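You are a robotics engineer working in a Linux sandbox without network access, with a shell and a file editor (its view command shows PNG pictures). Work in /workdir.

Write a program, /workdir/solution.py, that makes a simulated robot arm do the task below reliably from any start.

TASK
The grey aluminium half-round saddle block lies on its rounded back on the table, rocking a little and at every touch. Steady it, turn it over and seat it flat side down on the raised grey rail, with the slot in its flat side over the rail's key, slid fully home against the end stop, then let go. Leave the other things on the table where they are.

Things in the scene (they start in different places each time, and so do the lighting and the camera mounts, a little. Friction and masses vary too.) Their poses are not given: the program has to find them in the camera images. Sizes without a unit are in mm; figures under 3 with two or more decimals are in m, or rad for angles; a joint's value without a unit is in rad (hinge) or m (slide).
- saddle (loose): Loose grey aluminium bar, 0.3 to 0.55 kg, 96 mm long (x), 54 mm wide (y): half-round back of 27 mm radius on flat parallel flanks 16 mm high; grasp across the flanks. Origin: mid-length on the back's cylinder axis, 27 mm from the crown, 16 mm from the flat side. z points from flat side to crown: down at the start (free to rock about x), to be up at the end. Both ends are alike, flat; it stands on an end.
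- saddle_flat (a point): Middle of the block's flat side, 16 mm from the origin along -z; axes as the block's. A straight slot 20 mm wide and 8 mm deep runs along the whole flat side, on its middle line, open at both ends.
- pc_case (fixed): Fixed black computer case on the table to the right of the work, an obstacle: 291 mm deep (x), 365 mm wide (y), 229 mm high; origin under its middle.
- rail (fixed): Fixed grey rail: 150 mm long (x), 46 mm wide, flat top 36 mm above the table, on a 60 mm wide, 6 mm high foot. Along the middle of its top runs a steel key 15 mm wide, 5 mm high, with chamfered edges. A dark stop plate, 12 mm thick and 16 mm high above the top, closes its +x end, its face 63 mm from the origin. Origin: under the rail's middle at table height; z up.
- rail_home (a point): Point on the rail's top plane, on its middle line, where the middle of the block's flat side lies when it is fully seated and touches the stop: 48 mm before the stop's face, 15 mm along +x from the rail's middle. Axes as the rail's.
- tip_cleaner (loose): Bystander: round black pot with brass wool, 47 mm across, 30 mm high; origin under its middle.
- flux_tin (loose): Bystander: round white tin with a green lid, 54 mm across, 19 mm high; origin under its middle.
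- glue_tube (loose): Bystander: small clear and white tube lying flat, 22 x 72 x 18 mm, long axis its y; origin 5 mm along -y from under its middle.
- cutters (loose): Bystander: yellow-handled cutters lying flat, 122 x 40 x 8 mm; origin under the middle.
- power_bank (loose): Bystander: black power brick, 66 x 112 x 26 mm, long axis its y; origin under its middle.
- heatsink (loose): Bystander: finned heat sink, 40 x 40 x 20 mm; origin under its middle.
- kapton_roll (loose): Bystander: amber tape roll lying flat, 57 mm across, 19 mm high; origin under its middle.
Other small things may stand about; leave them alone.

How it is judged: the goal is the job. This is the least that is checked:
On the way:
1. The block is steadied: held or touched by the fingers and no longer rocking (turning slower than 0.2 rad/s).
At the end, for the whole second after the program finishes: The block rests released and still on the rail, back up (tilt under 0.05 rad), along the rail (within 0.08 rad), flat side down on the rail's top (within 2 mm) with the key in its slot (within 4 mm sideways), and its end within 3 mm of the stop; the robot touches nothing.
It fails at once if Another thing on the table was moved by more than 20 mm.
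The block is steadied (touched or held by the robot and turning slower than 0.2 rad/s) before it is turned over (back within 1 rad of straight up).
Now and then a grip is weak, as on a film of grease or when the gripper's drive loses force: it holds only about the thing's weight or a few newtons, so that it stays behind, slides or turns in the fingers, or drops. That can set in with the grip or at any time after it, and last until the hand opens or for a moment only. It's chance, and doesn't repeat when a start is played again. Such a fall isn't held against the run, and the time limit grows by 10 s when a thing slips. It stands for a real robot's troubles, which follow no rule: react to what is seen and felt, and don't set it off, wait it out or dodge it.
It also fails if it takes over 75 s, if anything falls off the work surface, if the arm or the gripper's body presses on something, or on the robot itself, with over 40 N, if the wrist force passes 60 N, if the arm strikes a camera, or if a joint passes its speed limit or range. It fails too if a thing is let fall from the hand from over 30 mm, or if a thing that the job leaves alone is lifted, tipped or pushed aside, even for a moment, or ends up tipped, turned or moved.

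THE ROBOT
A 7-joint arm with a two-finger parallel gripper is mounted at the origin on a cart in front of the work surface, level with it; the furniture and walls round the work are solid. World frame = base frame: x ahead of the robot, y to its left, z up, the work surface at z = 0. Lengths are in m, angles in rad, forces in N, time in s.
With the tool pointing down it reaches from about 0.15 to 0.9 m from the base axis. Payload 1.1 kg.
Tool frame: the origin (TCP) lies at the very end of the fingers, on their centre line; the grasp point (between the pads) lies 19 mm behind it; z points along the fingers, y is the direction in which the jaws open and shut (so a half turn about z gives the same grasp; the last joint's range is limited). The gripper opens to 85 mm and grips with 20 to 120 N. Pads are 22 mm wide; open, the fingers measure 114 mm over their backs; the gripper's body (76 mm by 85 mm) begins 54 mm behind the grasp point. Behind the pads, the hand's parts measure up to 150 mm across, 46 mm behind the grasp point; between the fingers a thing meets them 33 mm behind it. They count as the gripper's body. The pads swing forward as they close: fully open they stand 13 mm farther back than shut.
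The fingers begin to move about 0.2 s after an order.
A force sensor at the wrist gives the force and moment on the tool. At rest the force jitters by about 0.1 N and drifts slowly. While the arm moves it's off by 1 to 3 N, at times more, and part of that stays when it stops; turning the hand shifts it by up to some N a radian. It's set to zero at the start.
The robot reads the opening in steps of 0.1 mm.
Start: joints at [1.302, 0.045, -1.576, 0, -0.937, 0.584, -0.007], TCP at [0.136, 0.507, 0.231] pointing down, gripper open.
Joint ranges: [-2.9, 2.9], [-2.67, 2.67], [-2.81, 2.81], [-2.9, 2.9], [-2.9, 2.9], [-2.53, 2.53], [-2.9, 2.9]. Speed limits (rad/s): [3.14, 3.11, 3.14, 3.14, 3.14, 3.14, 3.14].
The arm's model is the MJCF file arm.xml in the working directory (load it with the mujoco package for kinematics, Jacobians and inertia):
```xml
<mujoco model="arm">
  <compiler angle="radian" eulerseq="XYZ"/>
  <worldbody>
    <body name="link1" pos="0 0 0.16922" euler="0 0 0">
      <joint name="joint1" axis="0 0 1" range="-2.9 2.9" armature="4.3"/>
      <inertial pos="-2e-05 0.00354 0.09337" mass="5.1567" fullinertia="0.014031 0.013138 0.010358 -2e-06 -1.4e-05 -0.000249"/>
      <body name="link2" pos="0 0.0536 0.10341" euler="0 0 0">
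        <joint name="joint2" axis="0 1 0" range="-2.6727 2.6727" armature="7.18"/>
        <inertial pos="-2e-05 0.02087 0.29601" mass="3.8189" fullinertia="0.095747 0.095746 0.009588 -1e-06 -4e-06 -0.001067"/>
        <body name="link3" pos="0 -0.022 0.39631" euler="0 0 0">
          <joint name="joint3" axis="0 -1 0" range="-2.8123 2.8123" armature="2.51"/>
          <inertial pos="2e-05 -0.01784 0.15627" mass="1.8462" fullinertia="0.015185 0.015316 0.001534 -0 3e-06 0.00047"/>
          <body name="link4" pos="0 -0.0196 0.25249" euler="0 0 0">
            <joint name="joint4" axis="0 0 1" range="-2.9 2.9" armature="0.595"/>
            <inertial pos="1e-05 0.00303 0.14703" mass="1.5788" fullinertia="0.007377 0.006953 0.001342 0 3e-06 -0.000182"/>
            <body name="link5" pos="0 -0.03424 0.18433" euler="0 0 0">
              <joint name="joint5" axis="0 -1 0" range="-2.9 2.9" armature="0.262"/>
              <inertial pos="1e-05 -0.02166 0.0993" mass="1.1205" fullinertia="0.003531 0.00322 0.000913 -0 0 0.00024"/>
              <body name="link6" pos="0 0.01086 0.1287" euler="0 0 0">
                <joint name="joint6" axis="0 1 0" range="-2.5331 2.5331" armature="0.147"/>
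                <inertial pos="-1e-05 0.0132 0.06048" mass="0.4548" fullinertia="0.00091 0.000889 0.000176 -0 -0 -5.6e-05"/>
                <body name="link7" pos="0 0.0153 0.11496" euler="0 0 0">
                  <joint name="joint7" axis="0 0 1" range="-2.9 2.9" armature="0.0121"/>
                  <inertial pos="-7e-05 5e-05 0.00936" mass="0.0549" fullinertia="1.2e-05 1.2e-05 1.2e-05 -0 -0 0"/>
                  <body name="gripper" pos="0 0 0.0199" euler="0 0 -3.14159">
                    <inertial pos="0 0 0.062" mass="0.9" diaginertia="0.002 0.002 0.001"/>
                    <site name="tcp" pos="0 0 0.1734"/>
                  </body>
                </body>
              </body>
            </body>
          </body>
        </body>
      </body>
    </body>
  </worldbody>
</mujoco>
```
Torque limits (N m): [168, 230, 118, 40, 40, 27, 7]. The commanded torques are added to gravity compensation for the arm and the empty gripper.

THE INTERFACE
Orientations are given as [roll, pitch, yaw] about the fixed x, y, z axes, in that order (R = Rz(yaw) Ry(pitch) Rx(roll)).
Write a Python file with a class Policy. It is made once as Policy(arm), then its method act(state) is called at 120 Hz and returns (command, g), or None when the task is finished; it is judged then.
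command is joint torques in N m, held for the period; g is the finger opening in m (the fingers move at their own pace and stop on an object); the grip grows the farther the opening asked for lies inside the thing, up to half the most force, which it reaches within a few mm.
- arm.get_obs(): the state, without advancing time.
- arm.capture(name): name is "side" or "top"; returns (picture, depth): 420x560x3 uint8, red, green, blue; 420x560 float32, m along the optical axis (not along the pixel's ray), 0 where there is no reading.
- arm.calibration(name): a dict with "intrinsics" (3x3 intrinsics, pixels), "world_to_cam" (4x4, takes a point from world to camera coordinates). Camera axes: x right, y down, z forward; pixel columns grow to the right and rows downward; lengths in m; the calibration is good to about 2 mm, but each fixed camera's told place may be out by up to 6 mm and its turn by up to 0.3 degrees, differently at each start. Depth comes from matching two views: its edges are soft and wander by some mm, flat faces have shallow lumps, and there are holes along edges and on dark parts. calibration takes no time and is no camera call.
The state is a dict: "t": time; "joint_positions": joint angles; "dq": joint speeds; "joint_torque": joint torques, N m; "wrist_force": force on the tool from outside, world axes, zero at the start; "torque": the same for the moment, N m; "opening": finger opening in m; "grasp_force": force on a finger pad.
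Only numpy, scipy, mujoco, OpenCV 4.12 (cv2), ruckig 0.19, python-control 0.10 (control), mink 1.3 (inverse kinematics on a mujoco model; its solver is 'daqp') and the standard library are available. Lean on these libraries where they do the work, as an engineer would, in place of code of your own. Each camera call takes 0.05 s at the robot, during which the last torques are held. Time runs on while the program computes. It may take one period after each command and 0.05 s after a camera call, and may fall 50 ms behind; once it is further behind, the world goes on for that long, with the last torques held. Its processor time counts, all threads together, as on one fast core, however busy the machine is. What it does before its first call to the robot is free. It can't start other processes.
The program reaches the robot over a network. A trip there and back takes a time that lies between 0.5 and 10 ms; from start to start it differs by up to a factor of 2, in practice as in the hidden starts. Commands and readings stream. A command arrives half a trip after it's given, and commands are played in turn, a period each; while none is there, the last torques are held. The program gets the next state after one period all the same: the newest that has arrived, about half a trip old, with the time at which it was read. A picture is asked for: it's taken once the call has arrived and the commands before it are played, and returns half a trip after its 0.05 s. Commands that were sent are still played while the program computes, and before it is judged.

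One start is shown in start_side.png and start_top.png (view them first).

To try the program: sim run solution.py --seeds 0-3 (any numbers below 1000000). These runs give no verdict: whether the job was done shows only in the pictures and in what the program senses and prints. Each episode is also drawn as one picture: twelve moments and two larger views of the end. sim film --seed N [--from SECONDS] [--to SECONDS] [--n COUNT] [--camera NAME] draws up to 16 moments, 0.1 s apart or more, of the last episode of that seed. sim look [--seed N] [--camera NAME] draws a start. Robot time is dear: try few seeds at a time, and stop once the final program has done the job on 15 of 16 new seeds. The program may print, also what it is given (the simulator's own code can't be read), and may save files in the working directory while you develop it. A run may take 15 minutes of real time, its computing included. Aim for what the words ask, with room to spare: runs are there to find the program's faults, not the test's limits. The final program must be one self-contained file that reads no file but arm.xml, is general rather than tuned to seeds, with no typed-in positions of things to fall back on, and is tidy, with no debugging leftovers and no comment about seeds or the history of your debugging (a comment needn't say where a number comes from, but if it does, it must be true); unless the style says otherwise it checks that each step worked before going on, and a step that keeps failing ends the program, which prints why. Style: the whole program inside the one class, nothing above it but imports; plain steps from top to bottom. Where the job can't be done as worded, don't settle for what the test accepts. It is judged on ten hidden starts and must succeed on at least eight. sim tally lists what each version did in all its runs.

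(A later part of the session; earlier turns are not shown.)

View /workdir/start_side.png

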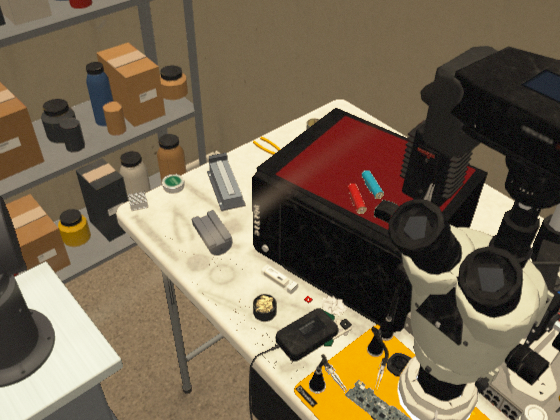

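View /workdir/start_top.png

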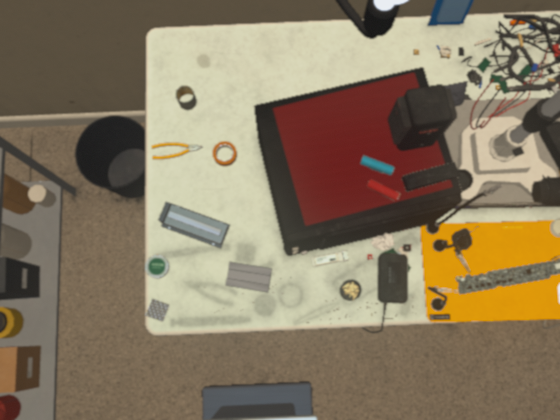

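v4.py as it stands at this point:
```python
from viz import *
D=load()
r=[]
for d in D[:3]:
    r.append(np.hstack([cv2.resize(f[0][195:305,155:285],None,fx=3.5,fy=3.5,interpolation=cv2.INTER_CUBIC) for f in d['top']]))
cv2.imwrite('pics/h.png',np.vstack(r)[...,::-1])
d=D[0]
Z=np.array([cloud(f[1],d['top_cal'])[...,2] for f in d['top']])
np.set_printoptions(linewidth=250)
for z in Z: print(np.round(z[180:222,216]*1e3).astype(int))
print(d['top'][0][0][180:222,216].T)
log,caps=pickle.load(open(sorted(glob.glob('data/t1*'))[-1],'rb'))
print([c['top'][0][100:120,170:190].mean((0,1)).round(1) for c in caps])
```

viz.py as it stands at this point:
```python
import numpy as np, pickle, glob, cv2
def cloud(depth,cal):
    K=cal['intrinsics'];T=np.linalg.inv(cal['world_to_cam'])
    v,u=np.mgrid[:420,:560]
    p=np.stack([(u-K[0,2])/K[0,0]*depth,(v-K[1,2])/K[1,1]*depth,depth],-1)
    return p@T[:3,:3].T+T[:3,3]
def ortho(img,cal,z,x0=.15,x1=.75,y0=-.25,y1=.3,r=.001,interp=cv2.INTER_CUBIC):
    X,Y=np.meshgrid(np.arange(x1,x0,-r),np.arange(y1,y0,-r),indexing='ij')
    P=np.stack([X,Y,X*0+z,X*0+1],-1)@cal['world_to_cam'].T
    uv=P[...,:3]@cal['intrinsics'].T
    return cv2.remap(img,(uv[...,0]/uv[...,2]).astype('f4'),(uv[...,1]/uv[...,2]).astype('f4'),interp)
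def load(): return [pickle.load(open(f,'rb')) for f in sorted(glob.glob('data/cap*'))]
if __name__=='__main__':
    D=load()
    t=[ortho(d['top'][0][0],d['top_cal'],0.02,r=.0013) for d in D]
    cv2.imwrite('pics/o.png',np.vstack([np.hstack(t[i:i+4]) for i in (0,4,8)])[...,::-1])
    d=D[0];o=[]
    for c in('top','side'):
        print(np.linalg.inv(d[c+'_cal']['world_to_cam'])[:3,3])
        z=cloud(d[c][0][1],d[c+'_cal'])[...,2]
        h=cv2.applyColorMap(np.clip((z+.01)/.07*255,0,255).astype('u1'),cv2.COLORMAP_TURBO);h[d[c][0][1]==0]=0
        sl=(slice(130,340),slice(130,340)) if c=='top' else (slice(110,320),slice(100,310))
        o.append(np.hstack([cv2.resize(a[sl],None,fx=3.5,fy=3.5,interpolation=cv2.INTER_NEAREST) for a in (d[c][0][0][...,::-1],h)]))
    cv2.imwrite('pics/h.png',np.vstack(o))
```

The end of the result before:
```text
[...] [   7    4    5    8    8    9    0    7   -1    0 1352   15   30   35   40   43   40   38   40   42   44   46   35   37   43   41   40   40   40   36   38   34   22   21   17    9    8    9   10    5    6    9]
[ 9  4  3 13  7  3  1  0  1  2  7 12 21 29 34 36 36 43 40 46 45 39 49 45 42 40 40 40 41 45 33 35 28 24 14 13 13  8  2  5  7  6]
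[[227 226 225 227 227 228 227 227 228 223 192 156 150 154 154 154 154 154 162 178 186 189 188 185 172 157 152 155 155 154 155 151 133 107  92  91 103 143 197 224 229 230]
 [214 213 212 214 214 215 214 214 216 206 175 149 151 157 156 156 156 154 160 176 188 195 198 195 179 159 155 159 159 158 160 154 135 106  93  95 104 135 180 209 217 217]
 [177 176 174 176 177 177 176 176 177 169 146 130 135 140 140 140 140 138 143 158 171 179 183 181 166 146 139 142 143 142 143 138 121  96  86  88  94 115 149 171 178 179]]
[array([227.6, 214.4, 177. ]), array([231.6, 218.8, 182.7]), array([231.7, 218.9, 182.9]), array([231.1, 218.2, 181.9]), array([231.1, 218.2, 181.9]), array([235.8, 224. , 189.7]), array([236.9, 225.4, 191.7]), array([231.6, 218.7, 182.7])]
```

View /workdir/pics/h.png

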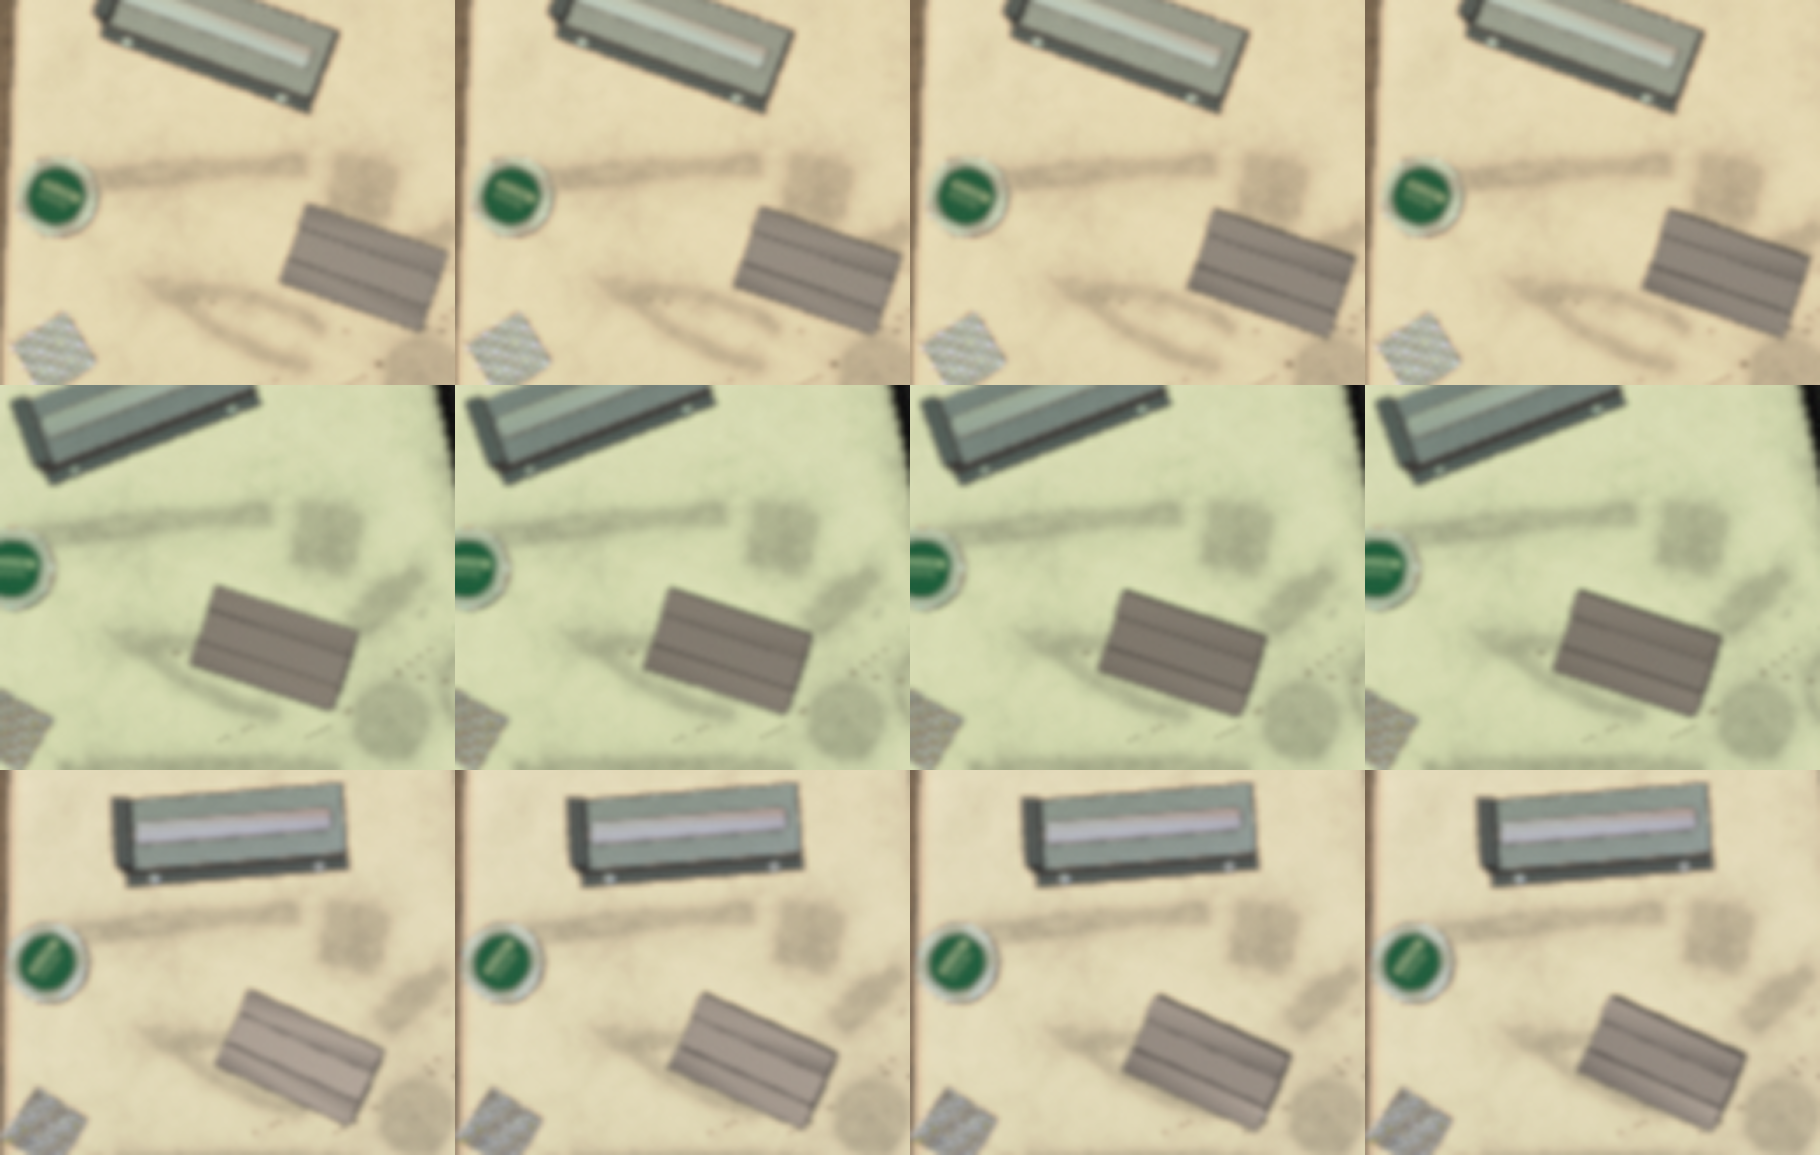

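```bash
cd /workdir; cat > solution.py <<'E'
import itertools

import cv2
import mink
import mujoco
import numpy as np
import ruckig
from scipy.interpolate import CubicSpline
from scipy.spatial.transform import Rotation


class Policy:
    """Turns the saddle block over in two quarter turns and seats it on the rail.

    The hand cannot get low enough to turn the block over in one grip, so it stands the
    block on an end and takes it again from the crown side. Each round starts with a look
    at how the block really lies, which also deals with slips and drops.

    Poses are 4x4 matrices. A hand pose has its origin at the grasp point and the tool's
    axes. Steps that take time are generators that yield once per control period.
    """

    DT = 1 / 120
    TIME_LIMIT = 75.0
    ROUNDS = 8

    HALF_LENGTH, RADIUS, FLANK = 0.048, 0.027, 0.016      # the block
    RAIL_TOP, RAIL_HOME = 0.036, 0.015
    GRASP_TO_TIP = 0.019
    OPEN, GRIP = 0.085, 0.044                             # openings to ask for

    TURN_HEIGHT = 0.068       # block's origin while it is turned: its corners clear the table
    RAIL_HEIGHT = 0.088       # block's origin on its way over the rail
    TRAVEL_HEIGHT = 0.150     # grasp point of the empty hand: clears the standing block
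    STOP_GAP = 0.010          # the block is put on the rail this far before the stop
    TOUCH, BUMP = 7.0, 18.0   # N: a contact that is sought, and one that is not

    TORQUE_LIMIT = np.array([168, 230, 118, 40, 40, 27, 7])
    JOINT_FRICTION = np.array([3.2, 7.5, 4.2, 1.1, 1.1, 0.85, 0.2])
    # Narrower than the joints' ranges, so that the arm cannot fold into itself.
    JOINT_RANGE = np.array([[-1.3, 1.7], [-0.8, 1.5], [-2.5, -0.4], [-2.2, 2.2],
                            [-1.7, 1.7], [-1.7, 1.7], [-2.8, 2.8]])

    MAP_CORNER, MAP_CELL, MAP_SHAPE = np.array([-0.2, -0.6]), 0.003, (400, 460)
    MAP_LEVELS = np.array([0.007, 0.015, 0.023, 0.031, 0.044, 0.056, 0.08, 0.12, 0.18,
                           0.24, 0.32, 2.0])

    def __init__(self, arm):
        self.arm = arm
        self.model = mujoco.MjModel.from_xml_path("arm.xml")
        self.model.jnt_range[:] = self.JOINT_RANGE
        self.data = mujoco.MjData(self.model)
        self.config = mink.Configuration(self.model)
        self.tool_task = mink.FrameTask("tcp", "site", 1.0, 0.3)
        self.wrist_task = mink.PostureTask(self.model, [0, 0, 0, 0, 1e-3, 1e-3, 0])
        self.limits = [mink.ConfigurationLimit(self.model)]

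        self.block_shape, self.rail_shape, self.tips_shape = self.shapes()
        self.q, self.dq, self.ddq = None, np.zeros(7), np.zeros(7)    # the servo's target
        self.error_sum = np.zeros(7)
        self.force = np.zeros(3)
        self.jaws = self.OPEN
        self.held_width = None
        self.steps = self.job()

    def act(self, state):
        self.state = state
        self.force += 0.4 * (state["wrist_force"] - self.force)
        if self.q is None:
            self.q = np.array(state["joint_positions"])
            self.wrist_task.set_target(self.q)
        try:
            next(self.steps)
        except StopIteration:
            return None
        except RuntimeError as reason:
            self.say(f"giving up: {reason}")
            return None
        return self.servo(), self.jaws

    def say(self, text):
        print(f"{self.state['t']:5.1f} s  {text}")

    # ---------------------------------------------------------------- the job

    def job(self):
        block = yield from self.survey()
        block = yield from self.calibrate(block)
        for _ in range(self.ROUNDS):
            plan = yield from self.plan(block)
            self.say(f"going to {plan['goal']} the block")
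            if (yield from self.pick(plan)) and (yield from self.carry(plan)):
                if plan["goal"] != "seat":
                    yield from self.set_down()
                elif not (yield from self.seat(plan)):
                    yield from self.take_back()
            yield from self.let_go()
            block = yield from self.find_block()
            if self.is_seated(block):
                self.say("done: the block is seated against the stop")
                return
        raise RuntimeError(f"the block is not seated after {self.ROUNDS} rounds")

    def survey(self):
        """Finds the rail and the block, and maps everything else. Returns the block's pose."""
        camera = self.arm.calibration("top")
        to_world = np.linalg.inv(camera["world_to_cam"])
        self.eye = to_world[:3, 3].copy()
        self.pixel_to_ray = to_world[:3, :3] @ np.linalg.inv(camera["intrinsics"])
        v, u = np.mgrid[:420, :560]
        self.rays = np.dstack([u, v, np.ones_like(u)]) @ self.pixel_to_ray.T

        # Sixteen frames span about one swing, so their mean shows the block's rest pose.
        yield from self.watch(16)
        points = self.points()
        table = (abs(points[..., 2]) < 0.015) & (np.hypot(points[..., 0], points[..., 1]) < 0.8)
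        self.eye[2] -= np.median(points[table, 2])

        rail_mask, rail_centre, rail_yaw = self.find_bar(0.150, 0.046, "rail")
        block_mask, block_centre, block_yaw = self.find_bar(0.096, 0.054, "block")
        self.erase(rail_mask)
        rails = [self.fit(self.rail_shape, self.pose([*rail_centre, 0], "z", rail_yaw + turn),
                          0.10, [0, 1, 5]) for turn in (0, np.pi)]
        rail = min(rails, key=lambda found: found[1])[0]
        self.rail, _ = self.fit(self.rail_shape, rail, 0.10, [0, 1, 5], colour=True)
        yield
        self.erase(block_mask)
        block = self.pose([*block_centre, self.RADIUS], "xz", [np.pi, block_yaw])
        block, _ = self.fit(self.block_shape, block, 0.07, [0, 1, 5], colour=True)
        yield
        self.make_map(block)
        return block

    def calibrate(self, block):
        """Shows the shut fingertips to the camera to remove the error in its told place."""
        bearing = np.arctan2(self.spot[1], self.spot[0])
        outward = self.pose(self.spot, "z", bearing)
        hand = outward @ self.pose([0, 0.07, 0.11], "xz", [np.pi + 1.1, 0])
        hand = outward @ self.pose([0, 0.07, 0.11], "zx", [np.pi / 2, np.pi - 1.1])
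        hand = min(hand, hand @ self.pose([0, 0, 0], "z", np.pi),
                   key=lambda h: Rotation.from_matrix(h[:3, :3].T @ self.hand()[:3, :3]).magnitude())
        self.aside = self.at_height(self.pose([0, 0, 0], "z", 0.3) @ hand, self.TRAVEL_HEIGHT)
        if self.route(self.q, [hand]) is None:
            raise RuntimeError("no free way to show the fingers to the camera")
        self.jaws = 0.0
        yield from self.move(hand)
        yield from self.wait(0.15)
        yield from self.watch(3)
        self.jaws = self.OPEN

        tips = self.hand(self.state["joint_positions"])
        seen, _ = self.fit(self.tips_shape, tips, 0.022, [0, 1])
        seen, _ = self.fit(self.tips_shape, seen, 0.020, [0, 1], colour=True)
        shift = tips[:3, 3] - seen[:3, 3]
        self.say(f"camera corrected by {np.round(shift[:2] * 1000, 1)} mm")
        if np.linalg.norm(shift) > 0.02:
            raise RuntimeError("the fingertips are not where the camera should see them")
        self.eye += shift
        self.rail[:3, 3] += shift
        block[:3, 3] += shift
        self.make_map(block)
        return block

    def pick(self, plan):
        """Closes the fingers on the flanks and holds the block still where it lies."""
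        self.jaws = plan["opening"]
        *way, grasp = plan["approach"]
        for hand in way:
            if not (yield from self.move(hand)):
                return False
        yield from self.wait_for_jaws()
        if not (yield from self.move(grasp, speed=0.10, limit=12.0)):
            return False
        self.jaws = self.GRIP
        yield from self.wait_for_jaws()
        yield from self.wait(0.2)
        width = self.state["opening"]
        self.say(f"gripped {width * 1000:.1f} mm with {self.state['grasp_force']:.0f} N")
        if abs(width - 2 * self.RADIUS) > 0.004:
            self.say("that is not a grip across the flanks")
            return False
        self.held_width = width
        return True

    def carry(self, plan):
        """Lifts and turns the block. If that goes wrong, leaves it on the table."""
        for hand in plan["carry"]:
            if not (yield from self.move(hand, speed=0.2, turn_speed=1.1)):
                yield from self.take_back()
                return False
        return True

    def seat(self, plan):
        """Lowers the block over the key and slides it home, both by touch."""
        along, across = self.rail[:3, 0], self.rail[:3, 1]
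        for offset in (0.0, 0.003, -0.003):
            target = self.shifted(plan["place"], offset * across)
            if offset:
                yield from self.move(self.shifted(self.hand(), [0, 0, 0.003]))
                yield from self.move(self.at_height(target, self.hand()[2, 3]))
            yield from self.feel(self.shifted(target, [0, 0, -0.005]), 0.03)
            too_high = self.hand()[2, 3] - target[2, 3]
            self.say(f"touched down {too_high * 1000:+.1f} mm from the expected height")
            if self.dropped() or too_high > 0.008:
                return False
            if too_high < 0.003:
                break
        else:
            return False

        yield from self.move(self.shifted(self.hand(), [0, 0, 0.001]))
        start = self.hand()
        yield from self.feel(self.shifted(start, (self.STOP_GAP + 0.012) * along), 0.02)
        self.say(f"slid {(self.hand() - start)[:3, 3] @ along * 1000:.1f} mm to the stop")
        yield from self.feel(self.shifted(self.hand(), [0, 0, -0.002]), 0.01)
        return True

    def take_back(self):
        """Brings a block that no longer sits right in the hand back to the clear spot."""
        if not self.dropped():
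            self.say("taking the block back to the table")
            raised = self.at_height(self.hand(), max(self.hand()[2, 3], self.RAIL_HEIGHT))
            over_spot = raised.copy()
            over_spot[:2, 3] = self.spot[:2]
            if np.linalg.norm(over_spot - raised) > 0.04 and self.route(self.q, [raised, over_spot]):
                yield from self.move(raised)
                yield from self.move(over_spot, speed=0.15)
            yield from self.set_down()

    def set_down(self):
        """Lowers the hand until the block, however it is held, meets the table."""
        if not self.dropped():
            centres, radii = self.hand_spheres(self.hand(), self.OPEN)
            room = np.min(centres[:, 2] - radii) - 0.003
            start = self.hand()[2, 3]
            yield from self.feel(self.shifted(self.hand(), [0, 0, -room]), 0.03)
            self.say(f"lowered {(start - self.hand()[2, 3]) * 1000:.1f} mm")

    def let_go(self):
        """Opens the fingers, backs off and gets out of the camera's way."""
        self.held_width = None
        self.jaws = self.opening
        yield from self.wait_for_jaws()
        for hand in self.way_out(self.hand()) + [self.aside]:
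            yield from self.move(hand)
        yield from self.wait(0.05)

    def is_seated(self, block):
        on_rail = np.linalg.inv(self.rail) @ block
        gap = self.RAIL_HOME - on_rail[0, 3]
        side, lift = on_rail[1, 3], on_rail[2, 3] - self.RAIL_TOP - self.FLANK
        if on_rail[2, 2] < 0.99 or abs(side) > 0.03:
            return False
        self.say(f"on the rail: gap {gap * 1000:.1f}, sideways {side * 1000:.1f}, "
                 f"height {lift * 1000:.1f} mm, turned {on_rail[1, 0]:.3f} rad")
        return abs(gap) < 0.002 and abs(side) < 0.0035 and abs(lift) < 0.003 and abs(on_rail[1, 0]) < 0.06

    # ---------------------------------------------------------------- planning

    def plan(self, block):
        """Picks the grip and the place that take the block farthest towards the rail."""
        for goal, places in (("seat", self.seat_places()), ("stand", self.stand_places),
                             ("lay", self.lay_places())):
            for opening in (self.OPEN, 0.066):
                for place, grip in itertools.product(places, self.grips(goal)):
                    plan = yield from self.work_out(goal, block, grip, place, opening)
                    if plan:
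                        self.opening = opening
                        return plan
        raise RuntimeError("the block lies where the fingers cannot get at its flanks")

    def work_out(self, goal, block, grip, place, opening):
        """The quickest free way to take the block to `place` with this grip, or None."""
        best = None
        for block_turn, place_turn, hand_turn in itertools.product((0, np.pi), repeat=3):
            start = block @ self.pose([0, 0, 0], "z", block_turn)
            end = place @ self.pose([0, 0, 0], "z", place_turn)
            held = grip @ self.pose([0, 0, 0], "z", hand_turn)
            if not all(self.hand_is_free(at @ held, opening) for at in (start, end)):
                continue
            approach = self.way_out(start @ held)[::-1] + [start @ held]
            for extra in (0, 0.025, 0.05):
                carry = [at @ held for at in self.carry_poses(start, end, extra)]
                if self.block_is_free([hand @ np.linalg.inv(held) for hand in carry]):
                    break
            else:
                continue
            leave = self.way_out(end @ held) + [self.aside]
            cost = self.route(self.q, approach + carry + [end @ held] + leave, opening)
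            if cost and (best is None or cost < best["cost"]):
                best = dict(goal=goal, opening=opening, approach=approach, carry=carry,
                            place=end @ held, cost=cost)
            yield
        return best

    def grip(self, lean, x, z):
        """Hand pose in the block's frame, leaning from the crown's side towards the +x end."""
        return self.pose([x, 0, z], "y", np.pi + np.radians(lean))

    def grips(self, goal):
        """Grips across the flanks that keep the block out of the palm, the best first."""
        from_crown = [self.grip(15, 0, 0), self.grip(22, 0, 0), self.grip(0, 0, 0.004)]
        from_flat = [self.grip(120, 0.019, -0.006), self.grip(130, 0.017, -0.006),
                     self.grip(142, 0.012, -0.006)]
        from_end = [self.grip(90, 0.023, -0.006)]
        from_above = [self.grip(180, 0, -0.007), self.grip(180, 0, -0.024)]
        return {"seat": from_crown, "stand": from_flat + from_end + from_crown[:2],
                "lay": from_above + from_flat}[goal]

    def seat_places(self):
        return [self.rail @ self.pose([self.RAIL_HOME - self.STOP_GAP, 0, self.RAIL_TOP + self.FLANK])]

    def lay_places(self):
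        x, y = self.stand_places[0][:2, 2]
        return [self.pose([*self.spot[:2], self.RADIUS], "xz", [np.pi, np.arctan2(y, x)])]

    def choose_stand_places(self, spots, room):
        """Upright poses with room to put the block down from one side and take it from the other."""
        bearing = np.arctan2(self.spot[1], self.spot[0])
        grips = self.grips("stand")[0], self.grips("seat")[0]
        scored = []
        for spot, spot_room in zip(spots, room):
            for turn in (-0.4, -0.2, 0, 0.2, 0.4):
                # The crown faces along the table's side, where the arm reaches it best.
                place = self.pose([*spot, self.HALF_LENGTH], "yz", [-np.pi / 2, bearing - np.pi / 2 + turn])
                clear = min(np.min(self.clearance(*self.hand_spheres(place @ grip, self.OPEN)))
                            for grip in grips)
                scored.append((spot_room + 2 * min(clear, 0.03) - 0.01 * abs(turn), place))
        scored.sort(key=lambda item: -item[0])
        return [place for _, place in scored[:8:3]]

    def carry_poses(self, start, end, extra):
        """Block poses from lifted to above the place. It is turned low over the clear spot."""
        def height(pose):
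            return extra + (self.RAIL_HEIGHT if pose[2, 3] > 0.05 else self.TURN_HEIGHT)

        poses = [self.at_height(start, max(height(start), start[2, 3] + 0.015)),
                 self.at_height(end, height(end))]
        if start[2, :3] @ end[2, :3] < 0.7 and np.linalg.norm(end[:2, 3] - self.spot[:2]) > 0.06:
            turned = poses[1].copy()
            turned[:2, 3] = start[:2, 3]
            poses.insert(1, turned)
        return poses

    def way_out(self, hand):
        """Back along the fingers until they are off the block, then up."""
        back = hand @ self.pose([0, 0, -0.065])
        if back[2, 3] > self.TRAVEL_HEIGHT - 0.02:
            return [back]
        return [back, self.at_height(back, self.TRAVEL_HEIGHT)]

    def route(self, q, hands, opening=OPEN):
        """Joint travel through these hand poses; None if they are out of reach or blocked."""
        travel = 1e-6
        for hand in hands:
            path = self.joint_path(q, hand)
            if path is None or not all(self.arm_is_free(step, opening) for step in path[1:]):
                return None
            travel += np.abs(np.diff(path, axis=0)).max(axis=1).sum()
            q = path[-1]
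        return travel

    def hand_spheres(self, hand, opening):
        """Spheres (centres, radii) round the fingers, the hand and the last link."""
        spheres = [(0, 0, z, r) for z, r in ((-0.085, 0.04), (-0.115, 0.043), (-0.15, 0.043),
                                             (-0.19, 0.04), (-0.23, 0.04), (-0.289, 0.06))]
        for side in (-1, 1):
            y = opening / 2
            spheres += [(x, side * (y + 0.006), z, 0.006) for x in (-0.006, 0.006) for z in (0.009, -0.008)]
            spheres += [(0, side * (y + 0.010), -0.035, 0.018), (0, side * 0.055, -0.070, 0.02)]
        spheres = np.array(spheres)
        return spheres[:, :3] @ hand[:3, :3].T + hand[:3, 3], spheres[:, 3]

    def hand_is_free(self, hand, opening):
        centres, radii = self.hand_spheres(hand, opening)
        return (hand[2, 2] < -0.15 and abs(hand[2, 1]) < 0.85 and np.min(centres[:, 2] - radii) > 0.003
                and np.all(self.clearance(centres, radii) > 0.25 * radii))

    def arm_is_free(self, q, opening):
        hand = self.hand(q)
        elbow, forearm, wrist = self.data.xpos[3:6]
        centres = np.array([(elbow + forearm) / 2, forearm, (forearm + wrist) / 2, wrist])
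        return self.hand_is_free(hand, opening) and np.all(self.clearance(centres, 0.065) > 0.015)

    def block_is_free(self, poses):
        centres = np.array([(x, y, z) for x in (-0.038, 0, 0.038)
                            for y, z in ((-0.017, -0.006), (0.017, -0.006), (0, 0.017))])
        steps = [at for a, b in zip(poses, poses[1:]) for at in self.between(a, b)]
        return all(np.all(self.clearance(centres @ at[:3, :3].T + at[:3, 3], 0.012) > 0.004) for at in steps)

    def clearance(self, centres, radii):
        """How far each sphere is from the mapped things; the table itself does not count."""
        cells = ((centres[:, :2] - self.MAP_CORNER) / self.MAP_CELL).astype(int)
        i, j = np.clip(cells, 0, np.array(self.MAP_SHAPE) - 1).T
        above = np.maximum(centres[:, 2] - self.MAP_LEVELS[1:, None], 0)
        return np.hypot(self.distances[:, i, j], above).min(axis=0) - radii

    # ---------------------------------------------------------------- seeing

    def watch(self, frames):
        """Takes the mean of some frames of the top camera. Depth is NaN where it has holes."""
        picture, depth, count = np.zeros((420, 560, 3), "f4"), np.zeros((420, 560), "f4"), 0
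        for _ in range(frames):
            colours, depths = self.arm.capture("top")
            picture += colours
            depth += depths
            count += depths > 0
            yield
        self.picture = picture / frames
        self.depth = np.where(count >= frames / 2, depth / np.maximum(count, 1), np.nan).astype("f4")

    def points(self, depth=None):
        return self.eye + (self.depth if depth is None else depth)[..., None] * self.rays

    def blobs(self, mask):
        """Connected patches of a mask that are big enough to be the block or the rail."""
        mask = cv2.morphologyEx(mask.astype("u1"), cv2.MORPH_CLOSE, np.ones((3, 3)))
        mask = cv2.morphologyEx(mask, cv2.MORPH_OPEN, np.ones((3, 3)))
        _, labels, stats, _ = cv2.connectedComponentsWithStats(mask)
        sizes = stats[:, cv2.CC_STAT_AREA]
        return [(labels == k) & np.isfinite(self.depth) for k in np.flatnonzero((sizes > 200) & (sizes < 3000))]

    def outline(self, points):
        """Centre, length, width and direction of the rectangle round points seen from above."""
        centre, sides, angle = cv2.minAreaRect(points[:, :2].astype("f4") * 1000)
        yaw = np.radians(angle) + (np.pi / 2 if sides[0] < sides[1] else 0)
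        return np.array(centre) / 1000, max(sides) / 1000, min(sides) / 1000, yaw

    def find_bar(self, length, width, name):
        """The patch some 40 mm high with this outline: its pixels, centre and direction."""
        points, found = self.points(), []
        for mask in self.blobs(points[..., 2] > 0.024):
            centre, seen_length, seen_width, yaw = self.outline(points[mask])
            misfit = abs(seen_length - length) + abs(seen_width - width)
            misfit += 2 * abs(np.median(points[mask, 2]) - 0.038)
            found.append((misfit, mask, centre, yaw))
        if not found or min(item[0] for item in found) > 0.03:
            raise RuntimeError(f"the {name} is not in sight")
        return min(found, key=lambda item: item[0])[1:]

    def erase(self, mask):
        """Makes the background for fitting: the last view with bare table in place of the mask."""
        mask = cv2.dilate(mask.astype("u1"), np.ones((5, 5)), iterations=3)
        self.bare_picture = cv2.inpaint(self.picture.astype("u1"), mask, 3, cv2.INPAINT_TELEA).astype("f4")
        self.bare_depth = np.where(mask, -self.eye[2] / self.rays[..., 2], self.depth).astype("f4")

    def make_map(self, block):
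        """Maps the distance to things at each height, and finds clear table near the block."""
        points = self.points(self.bare_depth)[np.isfinite(self.bare_depth)]
        cells = np.floor((points[:, :2] - self.MAP_CORNER) / self.MAP_CELL).astype(int)
        inside = np.all((cells >= 0) & (cells < self.MAP_SHAPE), axis=1)
        heights = np.full(self.MAP_SHAPE, -1, "f4")
        np.maximum.at(heights, tuple(cells[inside].T), points[inside, 2].astype("f4"))
        heights = cv2.medianBlur(cv2.morphologyEx(heights, cv2.MORPH_CLOSE, np.ones((3, 3))), 3)
        xy = self.MAP_CORNER + self.MAP_CELL * (np.moveaxis(np.indices(self.MAP_SHAPE), 0, -1) + 0.5)
        heights[np.hypot(xy[..., 0], xy[..., 1]) < 0.10] = 0.31       # the arm's own column

        def distance_outside(free):
            return cv2.distanceTransform(free.astype("u1"), cv2.DIST_L2, 5) * self.MAP_CELL

        self.distances = np.array([distance_outside(heights < level) for level in self.MAP_LEVELS[:-1]])
        room = distance_outside(abs(heights) < self.MAP_LEVELS[0])[::5, ::5]
        xy = xy[::5, ::5]
        room[np.linalg.norm(xy - block[:2, 3], axis=-1) > 0.12] = 0
        if room.max() < 0.06:
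            raise RuntimeError("there is no clear table to turn the block on")
        self.spot = np.append(xy[room == room.max()][0], 0)
        roomy = room > 0.75 * room.max()
        self.stand_places = self.choose_stand_places(xy[roomy], room[roomy])

    def find_block(self):
        """The block's pose, whichever way it has come to lie."""
        for frames in (4, 16, 16):
            yield from self.watch(frames)
            points = self.points()
            arm = cv2.dilate((points[..., 2] > 0.125).astype("u1"), np.ones((9, 9))) > 0
            found = self.blobs((self.bare_depth - self.depth > 0.012) & (points[..., 2] > 0.012) & ~arm)
            if not found:
                continue
            block, misfit = yield from self.fit_block(points[max(found, key=np.sum)])
            rocking = block[2, 2] < -0.7 and frames < 16
            if misfit < 0.004 and not rocking:
                self.say(f"block at {np.round(block[:3, 3], 4)}, crown towards {np.round(block[:3, 2], 2)} {misfit:.4f}")
                return block
        raise RuntimeError("the block is not in sight")

    def fit_block(self, points):
        centre, _, _, yaw = self.outline(points)
        top = np.percentile(points[:, 2], 90)
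        turns = np.arange(8) * np.pi / 4
        guesses = [self.pose([*centre, top - self.HALF_LENGTH], "yz", [-np.pi / 2, yaw + a]) for a in turns]
        guesses += [self.pose([*centre, top - (0.017 if a == np.pi else 0.026)], "xz", [a, yaw]) for a in turns]
        fits = []
        for guess in guesses[:8] if top > 0.088 else guesses[8:]:
            fits.append(self.fit(self.block_shape, guess, 0.07, [0, 1, 2], rounds=2))
            yield
        fits = sorted(fits, key=lambda found: found[1])[:3]
        for k, (guess, _) in enumerate(fits):
            fits[k] = self.fit(self.block_shape, guess, 0.07, [0, 1, 2, 3, 4, 5])
            yield
        block, misfit = min(fits, key=lambda found: found[1])

        # Near a known way of resting, that gives the tilt and the height better than the depth does.
        for up, height in (([1, 0, 0], self.HALF_LENGTH), ([-1, 0, 0], self.HALF_LENGTH),
                           ([0, 0, -1], self.RADIUS), ([0, 0, 1], self.FLANK),
                           ([0, 0, 1], self.FLANK + self.RAIL_TOP)):
            if block[2, :3] @ up > np.cos(0.25) and abs(block[2, 3] - height) < 0.003:
                level = Rotation.align_vectors([0, 0, 1], block[:3, :3] @ up)[0]
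                block[:3, :3], block[2, 3] = level.as_matrix() @ block[:3, :3], height
        block, _ = self.fit(self.block_shape, block, 0.07, [0, 1, 5], colour=True)
        return block, misfit

    def fit(self, shape, pose, reach, free, colour=False, rounds=6):
        """Moves a shape until its rendering matches the depth or the colours within `reach` of it.

        `free` lists what may change: 0 to 2 shift it along, 3 to 5 turn it about the world's
        axes. Returns the pose and the root mean square of what is left unexplained.
        """
        u, v, distance = np.linalg.solve(self.pixel_to_ray, pose[:3, 3] - self.eye)
        half = int(reach / distance / np.linalg.norm(self.pixel_to_ray[:, 0])) + 1
        u, v = np.clip([round(u / distance), round(v / distance)], half, [559 - half, 419 - half])
        window, size = np.s_[v - half:v + half + 1, u - half:u + half + 1], 2 * half + 1
        samples = 4 if colour else 1
        jitter = np.random.default_rng(0).random((size, size, samples, 2)) - 0.5
        if colour:
            jitter = jitter / 2 + np.array([(-1, -1), (-1, 1), (1, -1), (1, 1)]) / 4
        rays = self.rays[window][:, :, None] + jitter @ self.pixel_to_ray[:, :2].T
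        rays = np.ascontiguousarray(rays.reshape(-1, 3).T, "f4")

        def residual(at):
            nearness, faces = self.render(shape, at, rays)
            if colour:
                return self.colour_residual(faces.reshape(size * size, samples), window, size)
            bare = np.nan_to_num(self.bare_depth[window], nan=2.0)
            depth = np.minimum(bare, 1 / np.maximum(nearness.reshape(size, size), 0.1))
            error = bare + cv2.GaussianBlur(depth - bare, (0, 0), 1.3) - self.depth[window]
            return 0.015 * np.tanh(np.nan_to_num(error.ravel()) / 0.015) * (bare.ravel() < self.eye[2] + 0.1)

        def nudged(at, amounts):
            step = np.zeros(6)
            step[free] = amounts
            moved = self.shifted(at, step[:3] * 0.001)
            moved[:3, :3] = Rotation.from_rotvec(step[3:] * 0.025).as_matrix() @ at[:3, :3]
            return moved

        error = residual(pose)
        for _ in range(rounds):
            slopes = np.array([residual(nudged(pose, unit)) - error for unit in np.eye(len(free))])
            step = -np.linalg.lstsq(slopes.T, error, rcond=None)[0]
            pose = nudged(pose, np.clip(step, -6, 6))
            error = residual(pose)
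            if abs(step).max() < 0.05:
                break
        return pose, np.sqrt(np.mean(error ** 2))

    def colour_residual(self, faces, window, size):
        """What is left of the picture when each face has the even colour that suits it best."""
        pixels, samples = faces.shape
        kinds = faces.max() + 1
        cover = np.bincount((np.arange(pixels)[:, None] * kinds + faces).ravel(), minlength=pixels * kinds)
        cover = (cover / samples).astype("f4").reshape(size, size, kinds)
        cover = cv2.GaussianBlur(cover[..., cover.any(axis=(0, 1))], (0, 0), 0.85).reshape(pixels, -1)
        penalty = np.diag([1e-6, 1e-6] + [0.5] * (cover.shape[1] - 1))
        errors = []
        for seen, bare in zip(self.picture[window].reshape(-1, 3).T, self.bare_picture[window].reshape(-1, 3).T):
            terms = np.column_stack([cover[:, 0] * bare / 255, 1 - cover[:, 0], cover[:, 1:]])
            errors.append(terms @ np.linalg.solve(terms.T @ terms + penalty, terms.T @ seen) - seen)
        return 25 * np.tanh(np.concatenate(errors) / 25)

    def render(self, shape, pose, rays):
        """Casts rays at a union of convex parts: 1 / depth and face number, both 0 for a miss."""
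        eye = pose[:3, :3].T @ (self.eye - pose[:3, 3])
        nearness, faces, first = np.zeros(rays.shape[1], "f4"), np.zeros(rays.shape[1], int), 1
        for planes in shape:
            gaps = planes[:, 3] - planes[:, :3] @ eye
            slopes = (planes[:, :3] / gaps[:, None] @ pose[:3, :3].T).astype("f4")
            front = slopes[gaps < 0] @ rays
            entry = front.min(axis=0)
            hit = (entry > (slopes[gaps >= 0] @ rays).max(axis=0)) & (entry > nearness)
            nearness[hit], faces[hit] = entry[hit], first + front[:, hit].argmin(axis=0)
            first += len(front)
        return nearness, faces

    def shapes(self):
        """The block, the rail and the shut fingertips as convex parts, rows (normal, offset)."""
        def box(*spans):
            return np.array([[*(sign * axis), sign * end / 1000] for axis, span in zip(np.eye(3), spans)
                             for sign, end in zip((-1, 1), span)])

        back = [[0, np.cos(a), np.sin(a), self.RADIUS] for a in np.linspace(0, np.pi, 13)[1:-1]]
        block = [np.vstack([box((-48, 48), (-27, 27), (-8, 28)), back]),
                 box((-48, 48), (-27, -10), (-16, -8)), box((-48, 48), (10, 27), (-16, -8))]
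        rail = [box((-75, 75), (-30, 30), (0, 6)), box((-75, 75), (-23, 23), (6, 36)),
                box((-63, 63), (-7.5, 7.5), (36, 41)), box((63, 75), (-23, 23), (36, 52))]
        tips = [box((-11, 11), (-7, 7), (-19, 19)), box((-11, 11), (-14, 14), (-19, 12)),
                box((-14, 14), (-26, 26), (-60, -19))]
        return block, rail, tips

    # ---------------------------------------------------------------- moving

    def move(self, hand, speed=0.35, turn_speed=1.5, limit=BUMP):
        """Moves the hand in a straight line. False if it bumps into something or drops the block."""
        arrived = yield from self.follow(hand, speed, turn_speed, limit)
        if not arrived:
            self.say("the block has left the fingers" if self.dropped() else "stopped by a contact")
        return arrived

    def feel(self, hand, speed):
        """Creeps towards a pose until the way is barred."""
        direction = (hand - self.hand())[:3, 3]
        yield from self.follow(hand, speed, 0.5, self.TOUCH, direction / np.linalg.norm(direction))

    def follow(self, hand, speed, turn_speed, limit, direction=None):
        path = self.joint_path(self.q, hand)
        if path is None:
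            raise RuntimeError("the arm cannot reach a pose that it needs")
        spline = CubicSpline(np.linspace(0, 1, len(path)), path)
        start = self.hand()
        length = np.linalg.norm((hand - start)[:3, 3]) + 1e-5
        angle = Rotation.from_matrix(start[:3, :3].T @ hand[:3, :3]).magnitude() + 1e-5
        joint_rate = np.abs(np.diff(path, axis=0)).max() * (len(path) - 1) + 1e-5
        request, timing = ruckig.InputParameter(1), ruckig.Trajectory(1)
        request.current_position, request.target_position = [0.0], [1.0]
        request.max_velocity = [min(speed / length, turn_speed / angle, 1.7 / joint_rate)]
        request.max_acceleration = [min(1.0 / length, 3.5 / angle, 5.0 / joint_rate)]
        request.max_jerk = [10 * request.max_acceleration[0]]
        ruckig.Ruckig(1).calculate(request, timing)

        force_before = self.force.copy()
        for t in np.arange(0, timing.duration + self.DT, self.DT):
            (s,), (rate,), (acceleration,) = timing.at_time(min(t, timing.duration))
            self.q, self.dq = spline(s), spline(s, 1) * rate
            self.ddq = spline(s, 1) * acceleration + spline(s, 2) * rate ** 2
            yield
            push = self.force - force_before
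            barred = np.linalg.norm(push) > (limit if direction is None else self.BUMP)
            if direction is not None:
                barred |= -push @ direction > limit
            if barred or self.dropped():
                yield from self.brake()
                return False
        return True

    def brake(self):
        self.q = np.array(self.state["joint_positions"])
        ticks = int(np.abs(self.dq).max() / 12.0 / self.DT) + 1
        self.ddq = -self.dq / ticks / self.DT
        for _ in range(ticks):
            self.dq = self.dq + self.ddq * self.DT
            self.q = self.q + self.dq * self.DT
            yield
        self.dq, self.ddq = np.zeros(7), np.zeros(7)
        yield from self.wait(0.1)

    def dropped(self):
        return self.held_width is not None and self.state["opening"] < 2 * self.RADIUS - 0.004

    def wait(self, seconds):
        for _ in range(round(seconds / self.DT)):
            yield

    def wait_for_jaws(self):
        """Waits until the fingers are where they were sent or have stopped on something."""
        openings = []
        while abs(self.state["opening"] - self.jaws) > 0.002:
            openings.append(self.state["opening"])
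            if len(openings) > 0.4 / self.DT and np.ptp(openings[-12:]) < 0.00025:
                return
            yield

    def servo(self):
        """Computed-torque PID about the target, with the joints' friction fed forward."""
        q, dq = self.state["joint_positions"], self.state["dq"]
        error = self.q - self.dq * self.DT / 2 - q
        self.error_sum = np.clip(self.error_sum + error * self.DT, -0.004, 0.004)
        wanted = self.ddq + 55 * (self.dq - dq) + 1200 * error + 7000 * self.error_sum
        self.data.qpos[:] = q
        torques = []
        for speed, acceleration in ((self.dq, wanted), (0, 0)):
            self.data.qvel[:], self.data.qacc[:] = speed, acceleration
            mujoco.mj_inverse(self.model, self.data)
            torques.append(self.data.qfrc_inverse + self.data.qfrc_constraint)
        torque = torques[0] - torques[1] + self.JOINT_FRICTION * np.tanh(self.dq / 0.01)
        return np.clip(torque, -0.6 * self.TORQUE_LIMIT, 0.6 * self.TORQUE_LIMIT)

    # ---------------------------------------------------------------- geometry

    def hand(self, q=None):
        """The hand's pose at joint angles q, by default those the servo aims at."""
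        self.data.qpos[:] = self.q if q is None else q
        mujoco.mj_kinematics(self.model, self.data)
        hand = np.eye(4)
        hand[:3, :3] = self.data.site_xmat[0].reshape(3, 3)
        hand[:3, 3] = self.data.site_xpos[0] - self.GRASP_TO_TIP * hand[:3, 2]
        return hand

    def joint_path(self, q, hand):
        """Joint angles along the straight way from q to a hand pose; None if out of reach."""
        path = [q]
        self.config.update(q)
        for step in self.between(self.hand(q), hand)[1:]:
            self.tool_task.set_target(mink.SE3.from_matrix(self.shifted(step, self.GRASP_TO_TIP * step[:3, 2])))
            for _ in range(8):
                change = mink.solve_ik(self.config, [self.tool_task, self.wrist_task], 1.0, "daqp",
                                       damping=1e-9, limits=self.limits)
                self.config.integrate_inplace(change, 1.0)
                if np.abs(change).max() < 2e-3:
                    break
            path.append(self.config.q)
            if np.abs(self.hand(path[-1]) - step).max() > 5e-4 or np.abs(path[-1] - path[-2]).max() > 0.6:
                return None
        return np.array(path)

    def between(self, a, b):
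        """Poses from a to b. Heading, the jaws' slope and the lean about them change evenly."""
        flip = np.diag([1.0, -1.0, -1.0])
        first, last = Rotation.from_matrix([a[:3, :3] @ flip, b[:3, :3] @ flip]).as_euler("ZXY")
        turn = (last - first + np.pi) % (2 * np.pi) - np.pi
        count = 3 + int(max(np.linalg.norm((b - a)[:3, 3]) / 0.03, np.abs(turn).max() / 0.15))
        share = np.linspace(0, 1, count)[:, None]
        poses = np.tile(np.eye(4), (count, 1, 1))
        poses[:, :3, :3] = Rotation.from_euler("ZXY", first + share * turn).as_matrix() @ flip
        poses[:, :3, 3] = a[:3, 3] + share * (b - a)[:3, 3]
        return poses

    def pose(self, position, axes="z", angles=0.0):
        """A pose from a position and turns about the named fixed axes, in that order."""
        pose = np.eye(4)
        pose[:3, :3], pose[:3, 3] = Rotation.from_euler(axes, angles).as_matrix(), position
        return pose

    def shifted(self, pose, shift):
        pose = pose.copy()
        pose[:3, 3] += shift
        return pose

    def at_height(self, pose, height):
        return self.shifted(pose, [0, 0, height - pose[2, 3]])
E
sed -i '/np.pi + 1.1, 0\])/d' solution.py
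cat > off.py <<'E'
import os; os.environ['OMP_NUM_THREADS']=os.environ['OPENBLAS_NUM_THREADS']='1'
from viz import *
from solution import Policy
import time
cv2.setNumThreads(1)
np.set_printoptions(precision=4,suppress=True,linewidth=200)
Q0=np.array([1.302, 0.045, -1.576, 0, -0.937, 0.584, -0.007])
class Arm:
    def __init__(s,frames,cal): s.f=frames;s.c=cal;s.i=0
    def calibration(s,n): return s.c
    def capture(s,n): s.i+=1; return s.f[s.i%len(s.f)]
def run(g):
    try:
        while 1: next(g)
    except StopIteration as e: return e.value
def mk(frames,cal):
    p=Policy(Arm(frames,cal));p.q=Q0.copy();p.wrist_task.set_target(Q0);p.state={'t':0};return p,run(p.survey())
def yaw(T): return np.degrees(np.arctan2(T[1,0],T[0,0]))
def overlay(p,shape,T,half=45,k=5):
    u,v,w=np.linalg.solve(p.pixel_to_ray,T[:3,3]-p.eye);u,v=round(u/w),round(v/w)
    im=cv2.resize(p.picture[v-half:v+half,u-half:u+half],None,fx=k,fy=k,interpolation=cv2.INTER_CUBIC).clip(0,255).astype('u1')
    V,U=(np.mgrid[:2*half*k,:2*half*k]+.5)/k-.5-half
    rays=(np.dstack([U+u,V+v,U*0+1])@p.pixel_to_ray.T).reshape(-1,3).T.astype('f4')
    f=p.render(shape,T,rays)[1].reshape(U.shape)
    e=(f!=np.roll(f,1,0))|(f!=np.roll(f,1,1));im[e]=im[e]*.5+np.array([127,0,0]);return im[...,::-1]
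if __name__=='__main__':
    ims=[]
    for d in load():
        t=time.time();p,b=mk(d['top'],d['top_cal']);t=time.time()-t
        print('%.2f'%t,p.rail[:2,3],'%.2f'%yaw(p.rail),b[:2,3],'%.1f'%yaw(b),p.spot,p.stand_places[0][:2,3],p.stand_places[0][:3,2])
        ims+=[overlay(p,p.rail_shape,p.rail),overlay(p,p.block_shape,b)]
    cv2.imwrite('pics/h.png',np.vstack([np.hstack(ims[i:i+4]) for i in (0,4,8)]))
    log,caps=pickle.load(open(sorted(glob.glob('data/t1*'))[-1],'rb'))
    p,b=mk([caps[0]['top']],caps[0]['top_cal']);ims=[]
    for c in caps[2:4]:
        p.arm.f=[c['top']];run(p.watch(1));tips=p.hand(c['st']['joint_positions'])
        s1,e1=p.fit(p.tips_shape,tips,.022,[0,1]);s2,e2=p.fit(p.tips_shape,s1,.02,[0,1],colour=True)
        print((tips-s1)[:3,3],e1,(tips-s2)[:3,3],e2);ims.append(overlay(p,p.tips_shape,s2,22,16))
    cv2.imwrite('pics/o.png',np.hstack(ims))
E
python off.py
```

```text
1.07 [0.6219 0.0817] 70.13 [ 0.4642 -0.017 ] 72.3 [0.4615 0.0465 0.    ] [0.4465 0.0015] [0.0994 0.995  0.    ]
1.00 [0.6018 0.1138] 110.59 [0.436  0.0271] 71.7 [0.4615 0.0315 0.    ] [0.4615 0.0315] [0.1315 0.9913 0.    ]
1.22 [0.5835 0.0589] 93.99 [0.4319 0.0157] 65.6 [ 0.4465 -0.0135  0.    ] [0.4465 0.0165] [0.0302 0.9995 0.    ]
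1.10 [0.6005 0.0665] 102.33 [0.4319 0.0283] 67.9 [0.4615 0.0165 0.    ] [0.4615 0.0165] [0.3563 0.9344 0.    ]
0.90 [0.5964 0.0555] 83.49 [ 0.4369 -0.0068] 77.3 [0.4615 0.0615 0.    ] [0.4465 0.0165] [0.0675 0.9977 0.    ]
1.05 [0.63   0.0945] 74.01 [0.4557 0.0625] 75.9 [0.4615 0.0165 0.    ] [0.4615 0.0015] [0.3563 0.9344 0.    ]
1.35 [0.6049 0.0695] 84.76 [0.4644 0.0394] 71.3 [0.4615 0.0015 0.    ] [0.4615 0.0015] [0.3864 0.9223 0.    ]
1.11 [0.6202 0.059 ] 107.78 [0.4465 0.0618] 80.2 [0.4765 0.0165 0.    ] [0.4765 0.0165] [0.3573 0.934  0.    ]
1.45 [0.5964 0.0563] 111.48 [0.4563 0.0045] 80.6 [0.4615 0.0015 0.    ] [0.4615 0.0015] [0.1955 0.9807 0.    ]
1.36 [0.6295 0.0683] 102.79 [0.4618 0.0698] 84.7 [0.4765 0.0315 0.    ] [0.4765 0.0315] [0.3278 0.9447 0.    ]
1.73 [0.5895 0.0662] 111.26 [0.4394 0.0249] 85.3 [0.4615 0.0015 0.    ] [0.4465 0.0315] [-0.0033  1.      0.    ]
1.10 [0.6036 0.0601] 70.94 [0.4435 0.0009] 66.5 [0.4465 0.0015 0.    ] [0.4465 0.0015] [0.3863 0.9224 0.    ]
[-0.0038 -0.007   0.    ] 0.006592084 [-0.0046 -0.0068  0.    ] 13.407536536860219
[-0.0045 -0.003   0.    ] 0.0070030405 [-0.0044 -0.0043  0.    ] 12.905577613774243
```

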